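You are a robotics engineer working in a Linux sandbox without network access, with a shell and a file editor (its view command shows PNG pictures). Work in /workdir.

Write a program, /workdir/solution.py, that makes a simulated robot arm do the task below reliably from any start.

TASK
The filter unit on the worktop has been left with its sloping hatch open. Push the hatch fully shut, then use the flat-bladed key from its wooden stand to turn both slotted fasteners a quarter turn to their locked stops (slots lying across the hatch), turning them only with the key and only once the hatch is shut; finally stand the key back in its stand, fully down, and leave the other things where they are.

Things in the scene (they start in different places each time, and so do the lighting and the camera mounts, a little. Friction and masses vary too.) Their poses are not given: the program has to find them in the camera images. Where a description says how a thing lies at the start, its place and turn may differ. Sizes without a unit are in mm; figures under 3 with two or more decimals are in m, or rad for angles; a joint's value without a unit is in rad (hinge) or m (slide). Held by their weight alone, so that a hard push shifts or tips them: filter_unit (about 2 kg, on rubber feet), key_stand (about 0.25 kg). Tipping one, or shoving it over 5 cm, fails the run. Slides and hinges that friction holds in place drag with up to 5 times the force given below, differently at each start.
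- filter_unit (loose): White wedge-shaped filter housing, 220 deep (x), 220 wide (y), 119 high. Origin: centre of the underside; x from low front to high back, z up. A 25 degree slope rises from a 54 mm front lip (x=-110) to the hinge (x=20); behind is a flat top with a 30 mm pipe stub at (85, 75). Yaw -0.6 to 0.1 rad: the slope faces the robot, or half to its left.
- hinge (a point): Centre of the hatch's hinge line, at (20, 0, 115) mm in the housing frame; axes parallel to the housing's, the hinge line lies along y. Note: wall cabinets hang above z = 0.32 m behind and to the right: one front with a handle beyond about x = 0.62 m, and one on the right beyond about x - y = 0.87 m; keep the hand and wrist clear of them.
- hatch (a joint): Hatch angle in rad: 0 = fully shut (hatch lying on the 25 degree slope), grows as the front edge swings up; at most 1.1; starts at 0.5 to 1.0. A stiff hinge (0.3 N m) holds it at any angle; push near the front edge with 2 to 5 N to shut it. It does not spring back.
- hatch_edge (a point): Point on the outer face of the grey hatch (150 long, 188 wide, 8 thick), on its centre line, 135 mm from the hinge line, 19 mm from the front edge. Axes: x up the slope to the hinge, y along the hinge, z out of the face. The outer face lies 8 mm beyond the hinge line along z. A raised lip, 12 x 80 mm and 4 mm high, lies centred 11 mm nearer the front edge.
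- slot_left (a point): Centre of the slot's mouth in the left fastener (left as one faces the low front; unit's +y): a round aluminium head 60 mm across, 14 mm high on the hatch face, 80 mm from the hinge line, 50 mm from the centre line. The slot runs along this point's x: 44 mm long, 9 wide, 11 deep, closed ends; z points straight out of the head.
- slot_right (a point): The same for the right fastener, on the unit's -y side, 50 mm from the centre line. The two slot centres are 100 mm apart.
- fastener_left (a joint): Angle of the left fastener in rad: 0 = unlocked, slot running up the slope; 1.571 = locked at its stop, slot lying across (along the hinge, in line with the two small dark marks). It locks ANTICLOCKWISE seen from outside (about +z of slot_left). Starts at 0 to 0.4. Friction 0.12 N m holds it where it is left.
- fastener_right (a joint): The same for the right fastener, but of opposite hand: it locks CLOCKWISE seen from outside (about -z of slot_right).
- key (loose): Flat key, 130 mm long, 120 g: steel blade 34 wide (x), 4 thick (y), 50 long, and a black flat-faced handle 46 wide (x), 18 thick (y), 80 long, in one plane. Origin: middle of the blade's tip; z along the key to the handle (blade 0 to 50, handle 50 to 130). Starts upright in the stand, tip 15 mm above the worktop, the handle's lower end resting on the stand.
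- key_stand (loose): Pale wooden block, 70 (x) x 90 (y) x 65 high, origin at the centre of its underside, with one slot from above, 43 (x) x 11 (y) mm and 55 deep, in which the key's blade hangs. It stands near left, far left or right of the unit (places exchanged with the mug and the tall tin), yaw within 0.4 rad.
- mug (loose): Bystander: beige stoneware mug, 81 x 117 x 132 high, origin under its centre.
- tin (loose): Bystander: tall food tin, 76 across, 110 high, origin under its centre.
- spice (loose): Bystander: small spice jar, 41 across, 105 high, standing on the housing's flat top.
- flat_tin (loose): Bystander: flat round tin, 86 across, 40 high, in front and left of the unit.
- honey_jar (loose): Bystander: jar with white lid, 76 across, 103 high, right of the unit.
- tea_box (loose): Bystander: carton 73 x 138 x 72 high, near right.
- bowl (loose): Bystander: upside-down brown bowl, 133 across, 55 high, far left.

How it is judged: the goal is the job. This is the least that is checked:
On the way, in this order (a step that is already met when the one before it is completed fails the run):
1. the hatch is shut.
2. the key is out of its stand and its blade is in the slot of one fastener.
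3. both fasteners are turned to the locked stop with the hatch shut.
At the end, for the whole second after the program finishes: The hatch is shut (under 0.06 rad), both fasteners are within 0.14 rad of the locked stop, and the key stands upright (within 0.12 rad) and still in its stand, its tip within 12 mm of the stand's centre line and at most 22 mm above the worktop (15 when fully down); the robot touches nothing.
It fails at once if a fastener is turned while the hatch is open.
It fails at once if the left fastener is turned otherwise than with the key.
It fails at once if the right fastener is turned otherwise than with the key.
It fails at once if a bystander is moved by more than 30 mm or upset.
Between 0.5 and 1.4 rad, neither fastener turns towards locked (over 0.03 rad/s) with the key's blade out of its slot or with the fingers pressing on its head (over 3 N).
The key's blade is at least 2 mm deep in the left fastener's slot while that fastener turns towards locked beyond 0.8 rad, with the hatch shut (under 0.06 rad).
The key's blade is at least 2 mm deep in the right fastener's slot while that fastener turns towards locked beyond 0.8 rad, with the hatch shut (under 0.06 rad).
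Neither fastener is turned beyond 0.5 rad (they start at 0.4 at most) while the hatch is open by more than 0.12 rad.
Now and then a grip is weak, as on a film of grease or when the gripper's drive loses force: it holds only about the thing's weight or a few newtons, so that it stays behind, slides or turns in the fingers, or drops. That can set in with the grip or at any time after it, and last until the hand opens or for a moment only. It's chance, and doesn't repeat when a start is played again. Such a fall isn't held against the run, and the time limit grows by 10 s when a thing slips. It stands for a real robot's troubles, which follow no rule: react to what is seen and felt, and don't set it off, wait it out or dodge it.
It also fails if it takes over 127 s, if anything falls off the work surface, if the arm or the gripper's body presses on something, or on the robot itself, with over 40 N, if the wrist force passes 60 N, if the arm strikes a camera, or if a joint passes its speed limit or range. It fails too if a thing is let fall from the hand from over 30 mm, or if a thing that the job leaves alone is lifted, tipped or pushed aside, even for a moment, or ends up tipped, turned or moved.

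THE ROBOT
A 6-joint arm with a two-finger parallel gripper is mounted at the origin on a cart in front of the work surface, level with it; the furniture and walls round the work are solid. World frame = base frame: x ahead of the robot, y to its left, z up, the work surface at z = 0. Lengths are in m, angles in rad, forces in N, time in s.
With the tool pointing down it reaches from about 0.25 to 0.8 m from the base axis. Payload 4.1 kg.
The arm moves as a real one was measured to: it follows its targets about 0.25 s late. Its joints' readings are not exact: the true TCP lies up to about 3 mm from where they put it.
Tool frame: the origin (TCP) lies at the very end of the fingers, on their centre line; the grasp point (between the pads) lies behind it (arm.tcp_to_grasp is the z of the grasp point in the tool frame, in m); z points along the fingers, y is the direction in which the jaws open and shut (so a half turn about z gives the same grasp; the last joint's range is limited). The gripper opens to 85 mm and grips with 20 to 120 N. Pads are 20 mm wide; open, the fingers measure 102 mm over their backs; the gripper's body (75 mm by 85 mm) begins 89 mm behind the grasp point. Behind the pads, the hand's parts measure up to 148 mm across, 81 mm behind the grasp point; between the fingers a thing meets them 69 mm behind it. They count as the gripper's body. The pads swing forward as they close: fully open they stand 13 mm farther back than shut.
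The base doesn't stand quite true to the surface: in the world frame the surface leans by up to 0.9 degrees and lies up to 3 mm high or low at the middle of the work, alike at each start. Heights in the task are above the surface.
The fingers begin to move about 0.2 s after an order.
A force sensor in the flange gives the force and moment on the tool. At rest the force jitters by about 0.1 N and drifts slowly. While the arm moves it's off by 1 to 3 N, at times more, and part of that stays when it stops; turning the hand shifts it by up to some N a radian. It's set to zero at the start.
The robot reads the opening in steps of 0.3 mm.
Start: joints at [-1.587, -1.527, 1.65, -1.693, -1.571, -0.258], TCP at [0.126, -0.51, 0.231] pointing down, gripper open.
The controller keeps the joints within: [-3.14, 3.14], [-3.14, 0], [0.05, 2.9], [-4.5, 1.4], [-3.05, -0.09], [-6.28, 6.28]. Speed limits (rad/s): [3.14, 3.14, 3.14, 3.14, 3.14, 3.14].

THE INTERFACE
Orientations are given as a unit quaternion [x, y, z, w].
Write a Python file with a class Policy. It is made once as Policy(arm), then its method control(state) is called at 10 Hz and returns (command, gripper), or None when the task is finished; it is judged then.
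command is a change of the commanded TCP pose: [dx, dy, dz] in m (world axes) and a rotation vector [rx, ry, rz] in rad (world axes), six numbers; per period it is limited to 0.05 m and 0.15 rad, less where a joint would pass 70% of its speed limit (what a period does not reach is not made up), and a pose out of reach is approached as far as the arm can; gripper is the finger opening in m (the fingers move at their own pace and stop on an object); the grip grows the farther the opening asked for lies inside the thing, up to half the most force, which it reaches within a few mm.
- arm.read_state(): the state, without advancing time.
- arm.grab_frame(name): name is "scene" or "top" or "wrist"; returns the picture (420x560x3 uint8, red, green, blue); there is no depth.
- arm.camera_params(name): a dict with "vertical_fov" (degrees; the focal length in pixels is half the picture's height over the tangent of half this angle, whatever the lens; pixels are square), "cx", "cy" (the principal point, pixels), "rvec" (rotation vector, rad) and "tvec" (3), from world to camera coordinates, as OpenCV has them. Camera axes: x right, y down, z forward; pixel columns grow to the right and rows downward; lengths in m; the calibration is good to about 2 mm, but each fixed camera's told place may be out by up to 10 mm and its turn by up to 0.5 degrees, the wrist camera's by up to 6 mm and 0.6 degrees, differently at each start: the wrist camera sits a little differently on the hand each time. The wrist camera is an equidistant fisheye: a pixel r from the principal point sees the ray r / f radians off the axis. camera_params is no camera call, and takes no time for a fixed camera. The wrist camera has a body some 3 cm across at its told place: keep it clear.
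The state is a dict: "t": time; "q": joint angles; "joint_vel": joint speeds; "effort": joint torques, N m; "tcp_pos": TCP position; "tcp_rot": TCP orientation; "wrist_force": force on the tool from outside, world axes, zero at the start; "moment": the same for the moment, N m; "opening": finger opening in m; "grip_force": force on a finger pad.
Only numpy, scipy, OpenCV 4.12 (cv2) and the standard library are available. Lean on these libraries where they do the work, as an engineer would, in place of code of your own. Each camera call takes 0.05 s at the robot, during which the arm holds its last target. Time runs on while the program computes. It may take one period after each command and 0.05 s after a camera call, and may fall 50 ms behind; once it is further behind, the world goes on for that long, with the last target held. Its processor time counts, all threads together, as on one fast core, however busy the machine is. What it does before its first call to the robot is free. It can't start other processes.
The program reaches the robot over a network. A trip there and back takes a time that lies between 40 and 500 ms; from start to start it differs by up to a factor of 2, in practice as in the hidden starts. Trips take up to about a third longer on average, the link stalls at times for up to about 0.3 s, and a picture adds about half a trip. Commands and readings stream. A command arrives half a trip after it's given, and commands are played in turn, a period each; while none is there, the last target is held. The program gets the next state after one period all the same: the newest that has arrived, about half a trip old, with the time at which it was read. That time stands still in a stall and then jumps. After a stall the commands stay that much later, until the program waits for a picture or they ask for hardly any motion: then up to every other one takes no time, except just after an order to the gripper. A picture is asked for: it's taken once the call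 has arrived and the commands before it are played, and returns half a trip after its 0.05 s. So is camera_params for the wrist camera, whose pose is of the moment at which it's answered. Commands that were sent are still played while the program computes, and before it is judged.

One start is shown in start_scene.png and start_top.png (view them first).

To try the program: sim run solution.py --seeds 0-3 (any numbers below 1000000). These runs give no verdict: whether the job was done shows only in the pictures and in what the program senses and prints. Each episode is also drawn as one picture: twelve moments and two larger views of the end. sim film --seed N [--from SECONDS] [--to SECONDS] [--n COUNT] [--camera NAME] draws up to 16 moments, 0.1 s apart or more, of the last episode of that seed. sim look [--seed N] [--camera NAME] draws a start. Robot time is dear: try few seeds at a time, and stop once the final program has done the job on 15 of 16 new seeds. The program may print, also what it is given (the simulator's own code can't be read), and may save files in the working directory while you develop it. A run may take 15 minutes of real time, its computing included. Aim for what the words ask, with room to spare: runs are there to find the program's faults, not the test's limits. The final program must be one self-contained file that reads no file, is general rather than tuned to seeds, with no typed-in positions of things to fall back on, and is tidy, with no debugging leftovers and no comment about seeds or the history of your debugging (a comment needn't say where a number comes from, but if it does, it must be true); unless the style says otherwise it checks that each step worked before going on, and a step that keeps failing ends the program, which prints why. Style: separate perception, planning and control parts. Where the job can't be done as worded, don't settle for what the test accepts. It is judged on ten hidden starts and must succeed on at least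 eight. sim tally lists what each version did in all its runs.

View /workdir/start_scene.png

View /workdir/start_top.png

```bash
cd /workdir; ls -la; sim --help; sim run --help; sim look --help; sim film --help; nproc; python3 -c "import cv2,scipy,numpy;print(cv2.__version__,scipy.__version__,numpy.__version__)"; python3 -c "import matplotlib"
```

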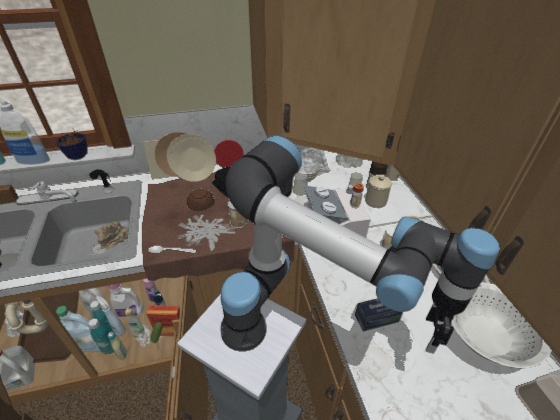

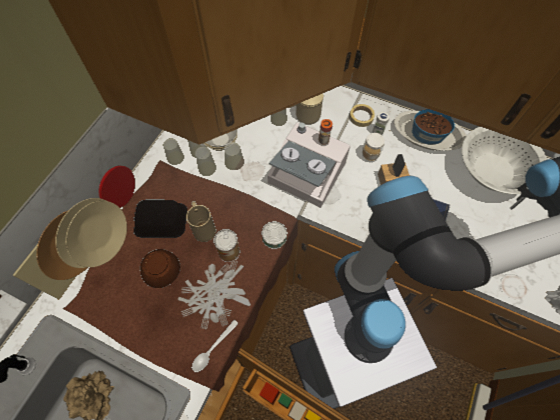

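```text
total 728
drwxr-xr-x  3 agent agent   4096 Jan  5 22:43 .
drwxr-xr-x 23 root  root    4096 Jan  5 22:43 ..
drwxr-xr-x  2 agent agent   4096 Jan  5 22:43 pics
-rw-r--r--  1 agent agent 371263 Jan  1  1970 start_scene.png
-rw-r--r--  1 agent agent 356895 Jan  1  1970 start_top.png
usage: sim [-h] {run,look,film,tally} ...

positional arguments:
  {run,look,film,tally}

options:
  -h, --help            show this help message and exit
usage: sim run [-h] [--seeds SEEDS] [--film] program

positional arguments:
  program

options:
  -h, --help     show this help message and exit
  --seeds SEEDS
  --film
usage: sim look [-h] [--seed SEED] [--camera CAMERA]

options:
  -h, --help       show this help message and exit
  --seed SEED
  --camera CAMERA
usage: sim film [-h] [--seed SEED] [--from START] [--to STOP] [--n N]
                [--camera CAMERA]

options:
  -h, --help       show this help message and exit
  --seed SEED
  --from START
  --to STOP
  --n N
  --camera CAMERA
4
4.12.0 1.16.1 2.3.5
Traceback (most recent call last):
  File "<string>", line 1, in <module>
    import matplotlib
ModuleNotFoundError: No module named 'matplotlib'
```

```bash
cd /workdir; for s in 1 2 3; do sim look --seed $s --camera top; done; sim look --seed 1 --camera wrist; sim look --seed 1; ls -la pics; sim tally
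```

```text
picture: /workdir/pics/look_1.png
picture: /workdir/pics/look_2.png
picture: /workdir/pics/look_3.png
picture: /workdir/pics/look_4.png
picture: /workdir/pics/look_5.png
total 1796
drwxr-xr-x 2 agent agent   4096 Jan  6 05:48 .
drwxr-xr-x 3 agent agent   4096 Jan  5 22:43 ..
-rw-r--r-- 1 agent agent 368420 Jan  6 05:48 look_1.png
-rw-r--r-- 1 agent agent 371081 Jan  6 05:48 look_2.png
-rw-r--r-- 1 agent agent 368508 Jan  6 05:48 look_3.png
-rw-r--r-- 1 agent agent 350967 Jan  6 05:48 look_4.png
-rw-r--r-- 1 agent agent 368634 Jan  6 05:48 look_5.png
no runs yet
```

```bash
cd /workdir; python3 -c "
import cv2,numpy as np
I=[cv2.imread(f'pics/look_{i}.png') for i in range(1,6)]
print([i.shape for i in I])
c=[cv2.resize(i[70:300,130:460],None,fx=3,fy=3,interpolation=cv2.INTER_CUBIC) for i in I[:3]]
c.append(cv2.resize(I[3],(990,690)))
cv2.imwrite('/tmp/a.png',np.vstack([np.hstack(c[:2]),np.hstack(c[2:])]))"
```

View /tmp/a.png

```text
[(420, 560, 3), (420, 560, 3), (420, 560, 3), (420, 560, 3), (420, 560, 3)]
```

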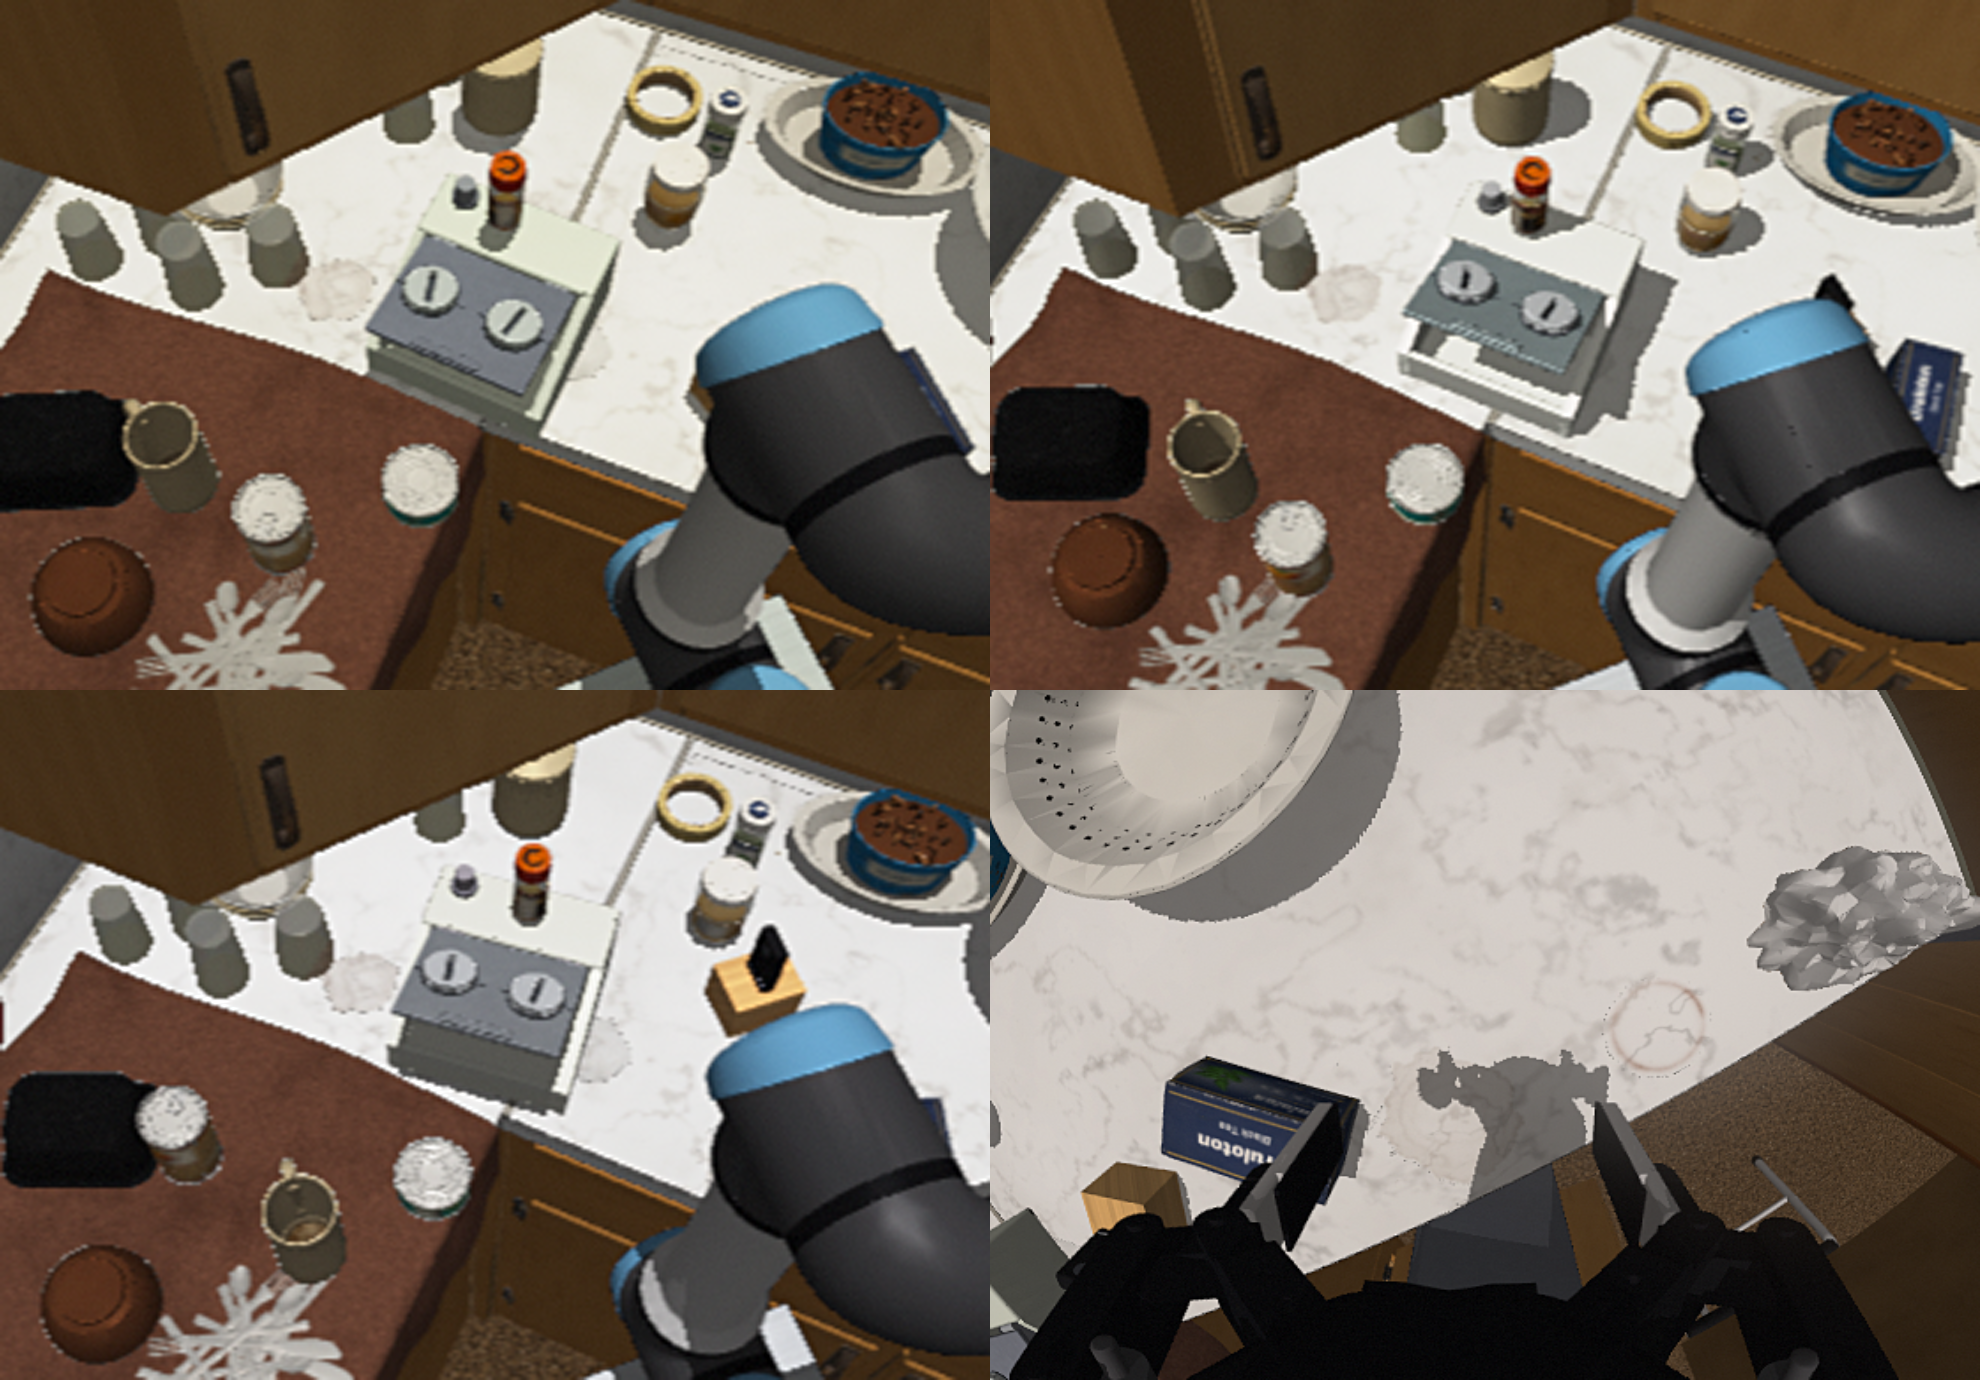

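```bash
cd /workdir; mkdir -p dev data; cat > dev/p0.py <<'E'
import numpy as np, cv2
from scipy.spatial.transform import Rotation as R
np.set_printoptions(precision=4,suppress=True)
class Policy:
    def __init__(s,arm):
        s.arm=arm
        st=arm.read_state(); print(st)
        for n in ['scene','top','wrist']:
            p=arm.camera_params(n); print(n,p)
            Rc=R.from_rotvec(p['rvec']).as_matrix(); c=-Rc.T@np.array(p['tvec']); print(c,Rc.T)
        Rt=R.from_quat(st['tcp_rot']).as_matrix()
        print(Rt); print(Rt.T@(c-st['tcp_pos']),Rt.T@Rc.T, arm.tcp_to_grasp)
        print(arm.read_state()['t'])
    def control(s,st):
        print(st['t']);return None
E
sim run dev/p0.py --seeds 0-1; for s in 4 5 6 7 8 9 10 11 12; do sim look --seed $s --camera top; done;  python3 -c "
import cv2,numpy as np
I=[cv2.imread(f'pics/look_{i}.png') for i in range(6,15)]
c=[cv2.resize(i[70:300,130:460],None,fx=2,fy=2,interpolation=cv2.INTER_CUBIC) for i in I]
cv2.imwrite('/tmp/a.png',np.vstack([np.hstack(c[i:i+3]) for i in (0,3,6)]))"
```

View /tmp/a.png

```text
seed 0: ran (1.54 s)
  peaks (forces smoothed over 0.04 s; joint_speed as a share of its limit): {'wrist_N': 0.02, 'joint_speed': 0.0}
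  printed:
    {'t': 0.0, 'q': array([-1.5871, -1.5271,  1.6496, -1.6932, -1.5708, -0.2581]), 'joint_vel': array([ 0.002 , -0.001 , -0.0043, -0.0009, -0.0037, -0.0001]), 'effort': array([ -0.15  , -25.1926, -22.9376,  -2.5178,  -0.017 ,   0.0032]), 'tcp_pos': array([ 0.1257, -0.5097,  0.2312]), 'tcp_rot': array([ 0.7872, -0.6167, -0.    , -0.    ]), 'wrist_force': array([0., 0., 0.]), 'moment': array([-0.    , -0.0004,  0.0002]), 'grip_force': 0.0, 'opening': 0.08554199999999999}
    scene {'vertical_fov': 61.14858367077608, 'cx': 281.2546503131079, 'cy': 209.3440355131893, 'rvec': array([ 2.0126, -1.2126,  0.5315]), 'tvec': array([-0.1075,  0.3882,  1.2005])}
    [-0.5117 -0.4159  1.0811] [[ 0.4734 -0.5856  0.658 ]
     [-0.8807 -0.3017  0.3651]
     [-0.0153 -0.7524 -0.6586]]
    top {'vertical_fov': 54.028216965059315, 'cx': 278.0059654478973, 'cy': 206.5480032756262, 'rvec': array([ 1.625 , -2.298 ,  0.5704]), 'tvec': array([0.2858, 0.4109, 1.2547])}
    [-0.1052  0.3509  1.3002] [[-0.335  -0.8363  0.434 ]
     [-0.9422  0.2937 -0.1613]
     [ 0.0074 -0.463  -0.8863]]
    wrist {'vertical_fov': 65.70646984690485, 'cx': 280.6339442665856, 'cy': 211.34542266181006, 'rvec': array([-0.372 ,  3.0614,  0.4053]), 'tvec': array([-0.0034,  0.4724,  0.5621])}
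    [ 0.1407 -0.5857  0.4198] [[-0.9709 -0.2313 -0.0618]
     [-0.2394  0.9375  0.2527]
     [-0.0005  0.2601 -0.9656]]
    [[ 0.2395 -0.9709 -0.    ]
     [-0.9709 -0.2395  0.0001]
     [-0.0001 -0.     -1.    ]]
    [ 0.0774  0.0037 -0.1887] [[-0.0001 -0.9656 -0.26  ]
     [ 1.      0.0001 -0.0005]
     [ 0.0005 -0.26    0.9656]] -0.0188
    0.1333
    0.1333
seed 1: ran (1.5 s)
  peaks (forces smoothed over 0.04 s; joint_speed as a share of its limit): {'wrist_N': 0.02, 'joint_speed': 0.0}
  printed:
    {'t': 0.0, 'q': array([-1.5871, -1.5271,  1.6496, -1.6932, -1.5708, -0.2581]), 'joint_vel': array([-0.0005,  0.0007, -0.0037,  0.0004,  0.0032,  0.003 ]), 'effort': array([ -0.1483, -25.2031, -22.9336,  -2.5167,  -0.0081,   0.0075]), 'tcp_pos': array([ 0.1257, -0.5097,  0.2312]), 'tcp_rot': array([ 0.7872, -0.6167, -0.    , -0.    ]), 'wrist_force': array([0., 0., 0.]), 'moment': array([0.0047, 0.0031, 0.0018]), 'grip_force': 0.0, 'opening': 0.08554199999999999}
    scene {'vertical_fov': 61.14858367077608, 'cx': 281.2546503131079, 'cy': 209.3440355131893, 'rvec': array([ 2.0256, -1.1789,  0.5523]), 'tvec': array([-0.1122,  0.4123,  1.1767])}
    [-0.4938 -0.3964  1.0799] [[ 0.4906 -0.5642  0.6641]
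     [-0.8714 -0.325   0.3676]
     [ 0.0084 -0.759  -0.651 ]]
    top {'vertical_fov': 54.028216965059315, 'cx': 278.0059654478973, 'cy': 206.5480032756262, 'rvec': array([ 1.5651, -2.3552,  0.5446]), 'tvec': array([0.2853, 0.3647, 1.259 ])}
    [-0.1102  0.3417  1.2926] [[-0.3852 -0.8248  0.4138]
     [-0.9228  0.349  -0.1634]
     [-0.0097 -0.4448 -0.8956]]
    wrist {'vertical_fov': 65.70646984690485, 'cx': 280.6339442665856, 'cy': 211.34542266181006, 'rvec': array([-0.372 ,  3.0614,  0.4053]), 'tvec': array([-0.0034,  0.4724,  0.5621])}
    [ 0.1407 -0.5857  0.4198] [[-0.9709 -0.2313 -0.0618]
     [-0.2394  0.9375  0.2527]
     [-0.0005  0.2601 -0.9656]]
    [[ 0.2394 -0.9709 -0.    ]
     [-0.9709 -0.2394  0.0001]
     [-0.0001 -0.     -1.    ]]
    [ 0.0774  0.0037 -0.1887] [[-0.0001 -0.9656 -0.26  ]
     [ 1.      0.0001 -0.0005]
     [ 0.0005 -0.26    0.9656]] -0.0188
    0.1083
    0.1083
2 run
picture: /workdir/pics/look_6.png
picture: /workdir/pics/look_7.png
picture: /workdir/pics/look_8.png
picture: /workdir/pics/look_9.png
picture: /workdir/pics/look_10.png
picture: /workdir/pics/look_11.png
picture: /workdir/pics/look_12.png
picture: /workdir/pics/look_13.png
picture: /workdir/pics/look_14.png
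```

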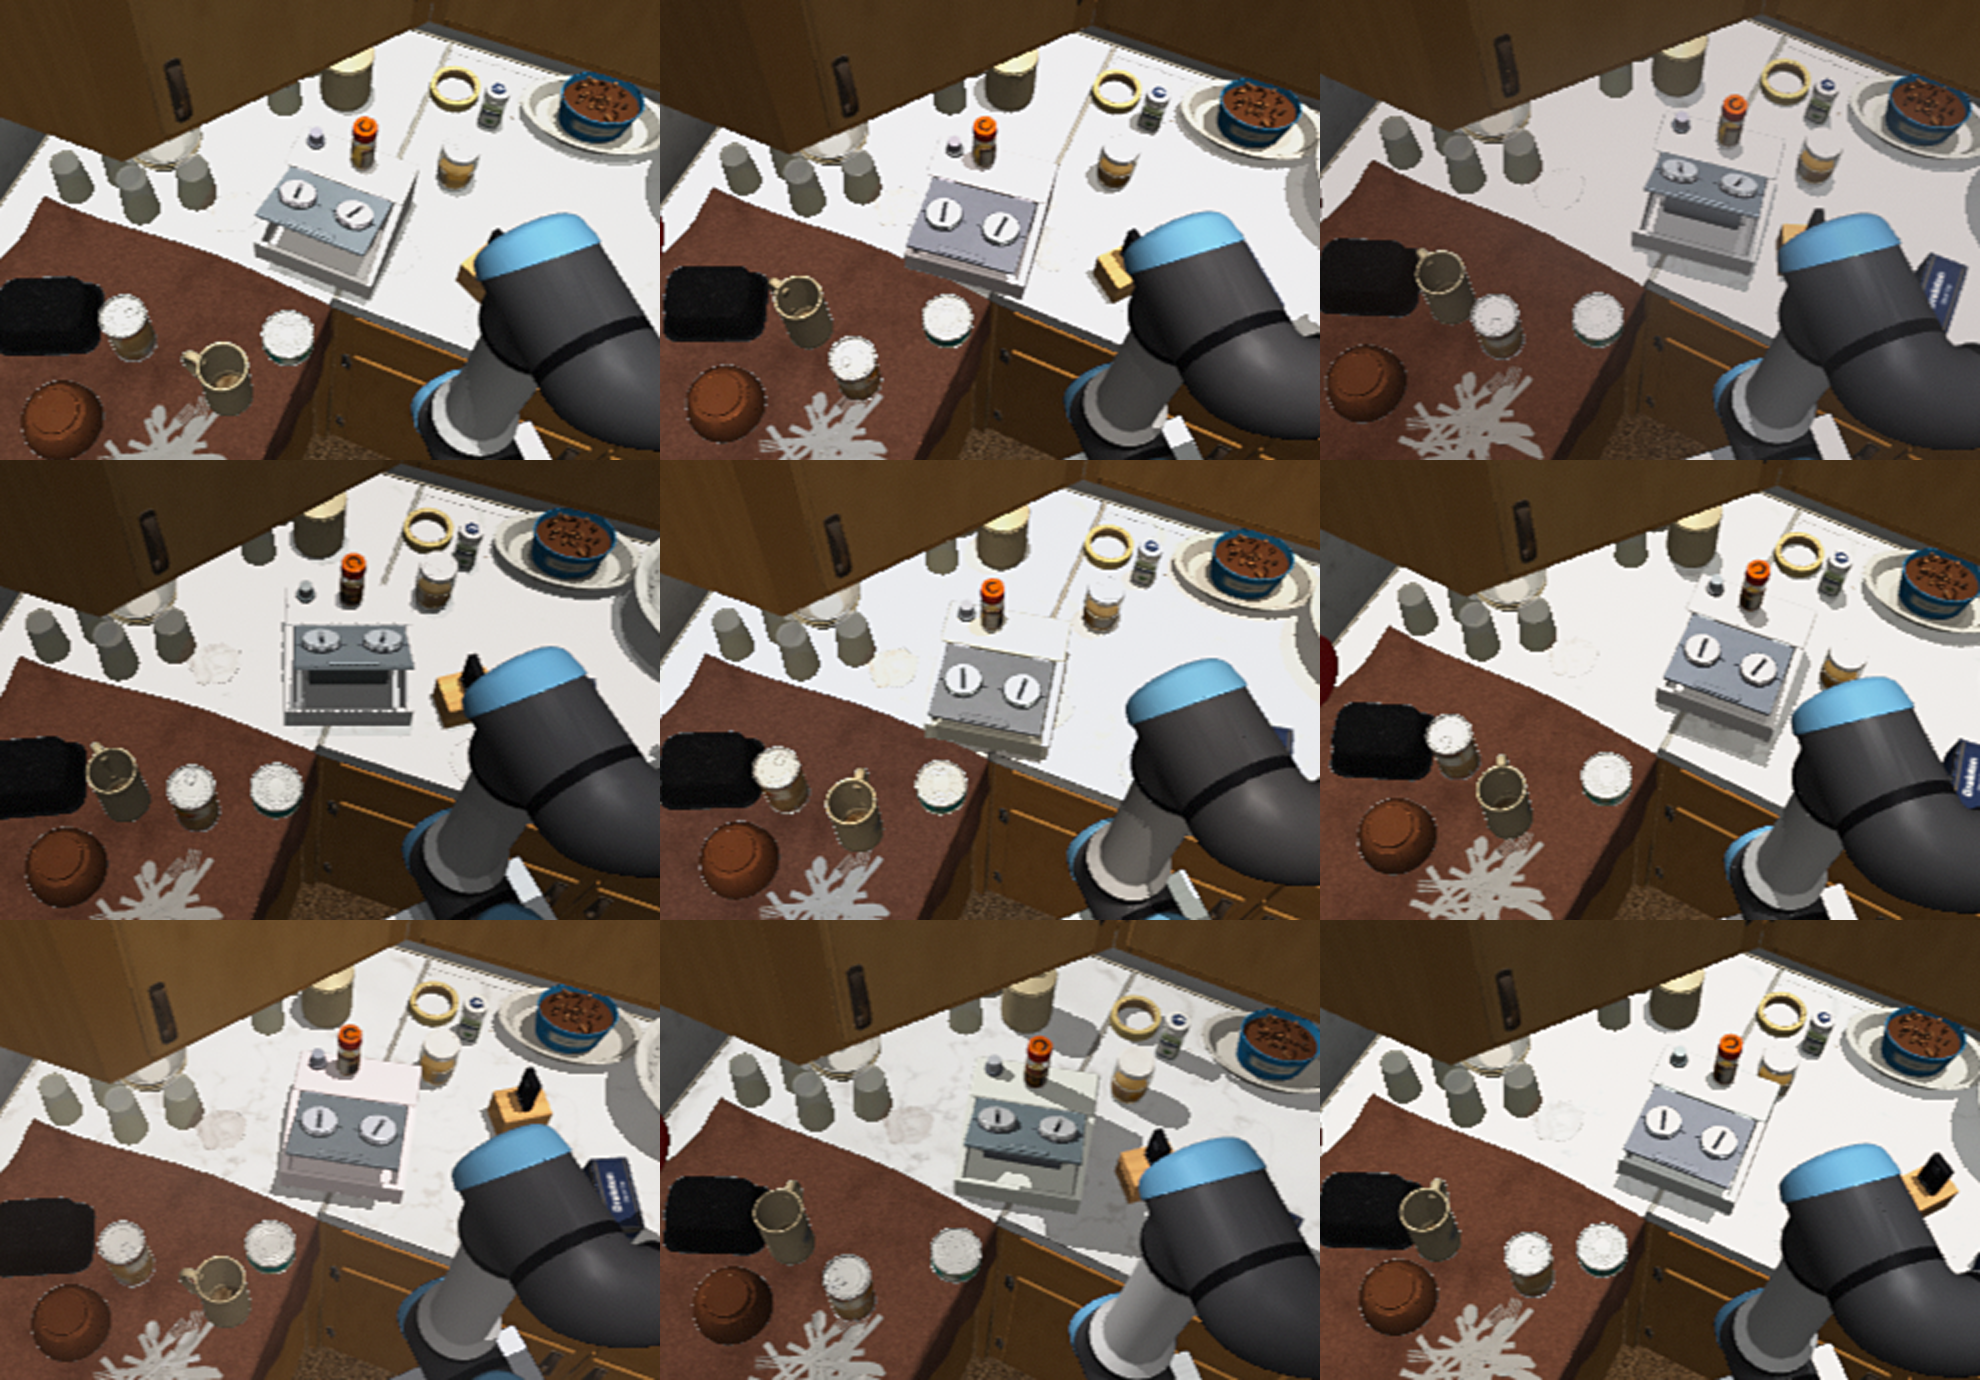

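```bash
cd /workdir; for s in $(seq 13 42); do p=$(sim look --seed $s --camera top | cut -d' ' -f2); cp $p data/top_$s.png; done;  python3 -c "
import cv2,numpy as np
c=[cv2.putText(cv2.imread(f'data/top_{i}.png')[70:300,130:460].copy(),str(i),(5,20),0,.7,(255,255,255),2) for i in range(13,43)]
cv2.imwrite('/tmp/a.png',np.vstack([np.hstack(c[i:i+5]) for i in range(0,30,5)]))
C=np.array([-0.1052,0.3509,1.3002]);R=np.array([[-0.335,-0.8363,0.434],[-0.9422,0.2937,-0.1613],[0.0074,-0.463,-0.8863]]);f=210/np.tan(np.radians(27.014))
for n,u,v,z in [('fast',303,160,.15),('stand',395,172,.065),('mug',199,215,.13),('tin',225,240,.11),('flat',274,233,.04),('honey',374,140,.1),('bowl',160,267,.04),('spice',326,125,.22),('glass',233,148,.1)]:
  d=R@[(u-278)/f,(v-206.5)/f,1];print(n,C+d*(z-C[2])/d[2])
"
```

View /tmp/a.png

```text
fast [0.59586126 0.00367647 0.15      ]
stand [ 0.49221028 -0.31173363  0.065     ]
mug [0.52209814 0.38411666 0.13      ]
tin [0.42122745 0.33008132 0.11      ]
flat [0.42224349 0.1676049  0.04      ]
honey [ 0.62239815 -0.28387963  0.1       ]
bowl [0.43124535 0.55085869 0.04      ]
spice [ 0.65741201 -0.09707307  0.22      ]
glass [0.75602384 0.20466177 0.1       ]
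```

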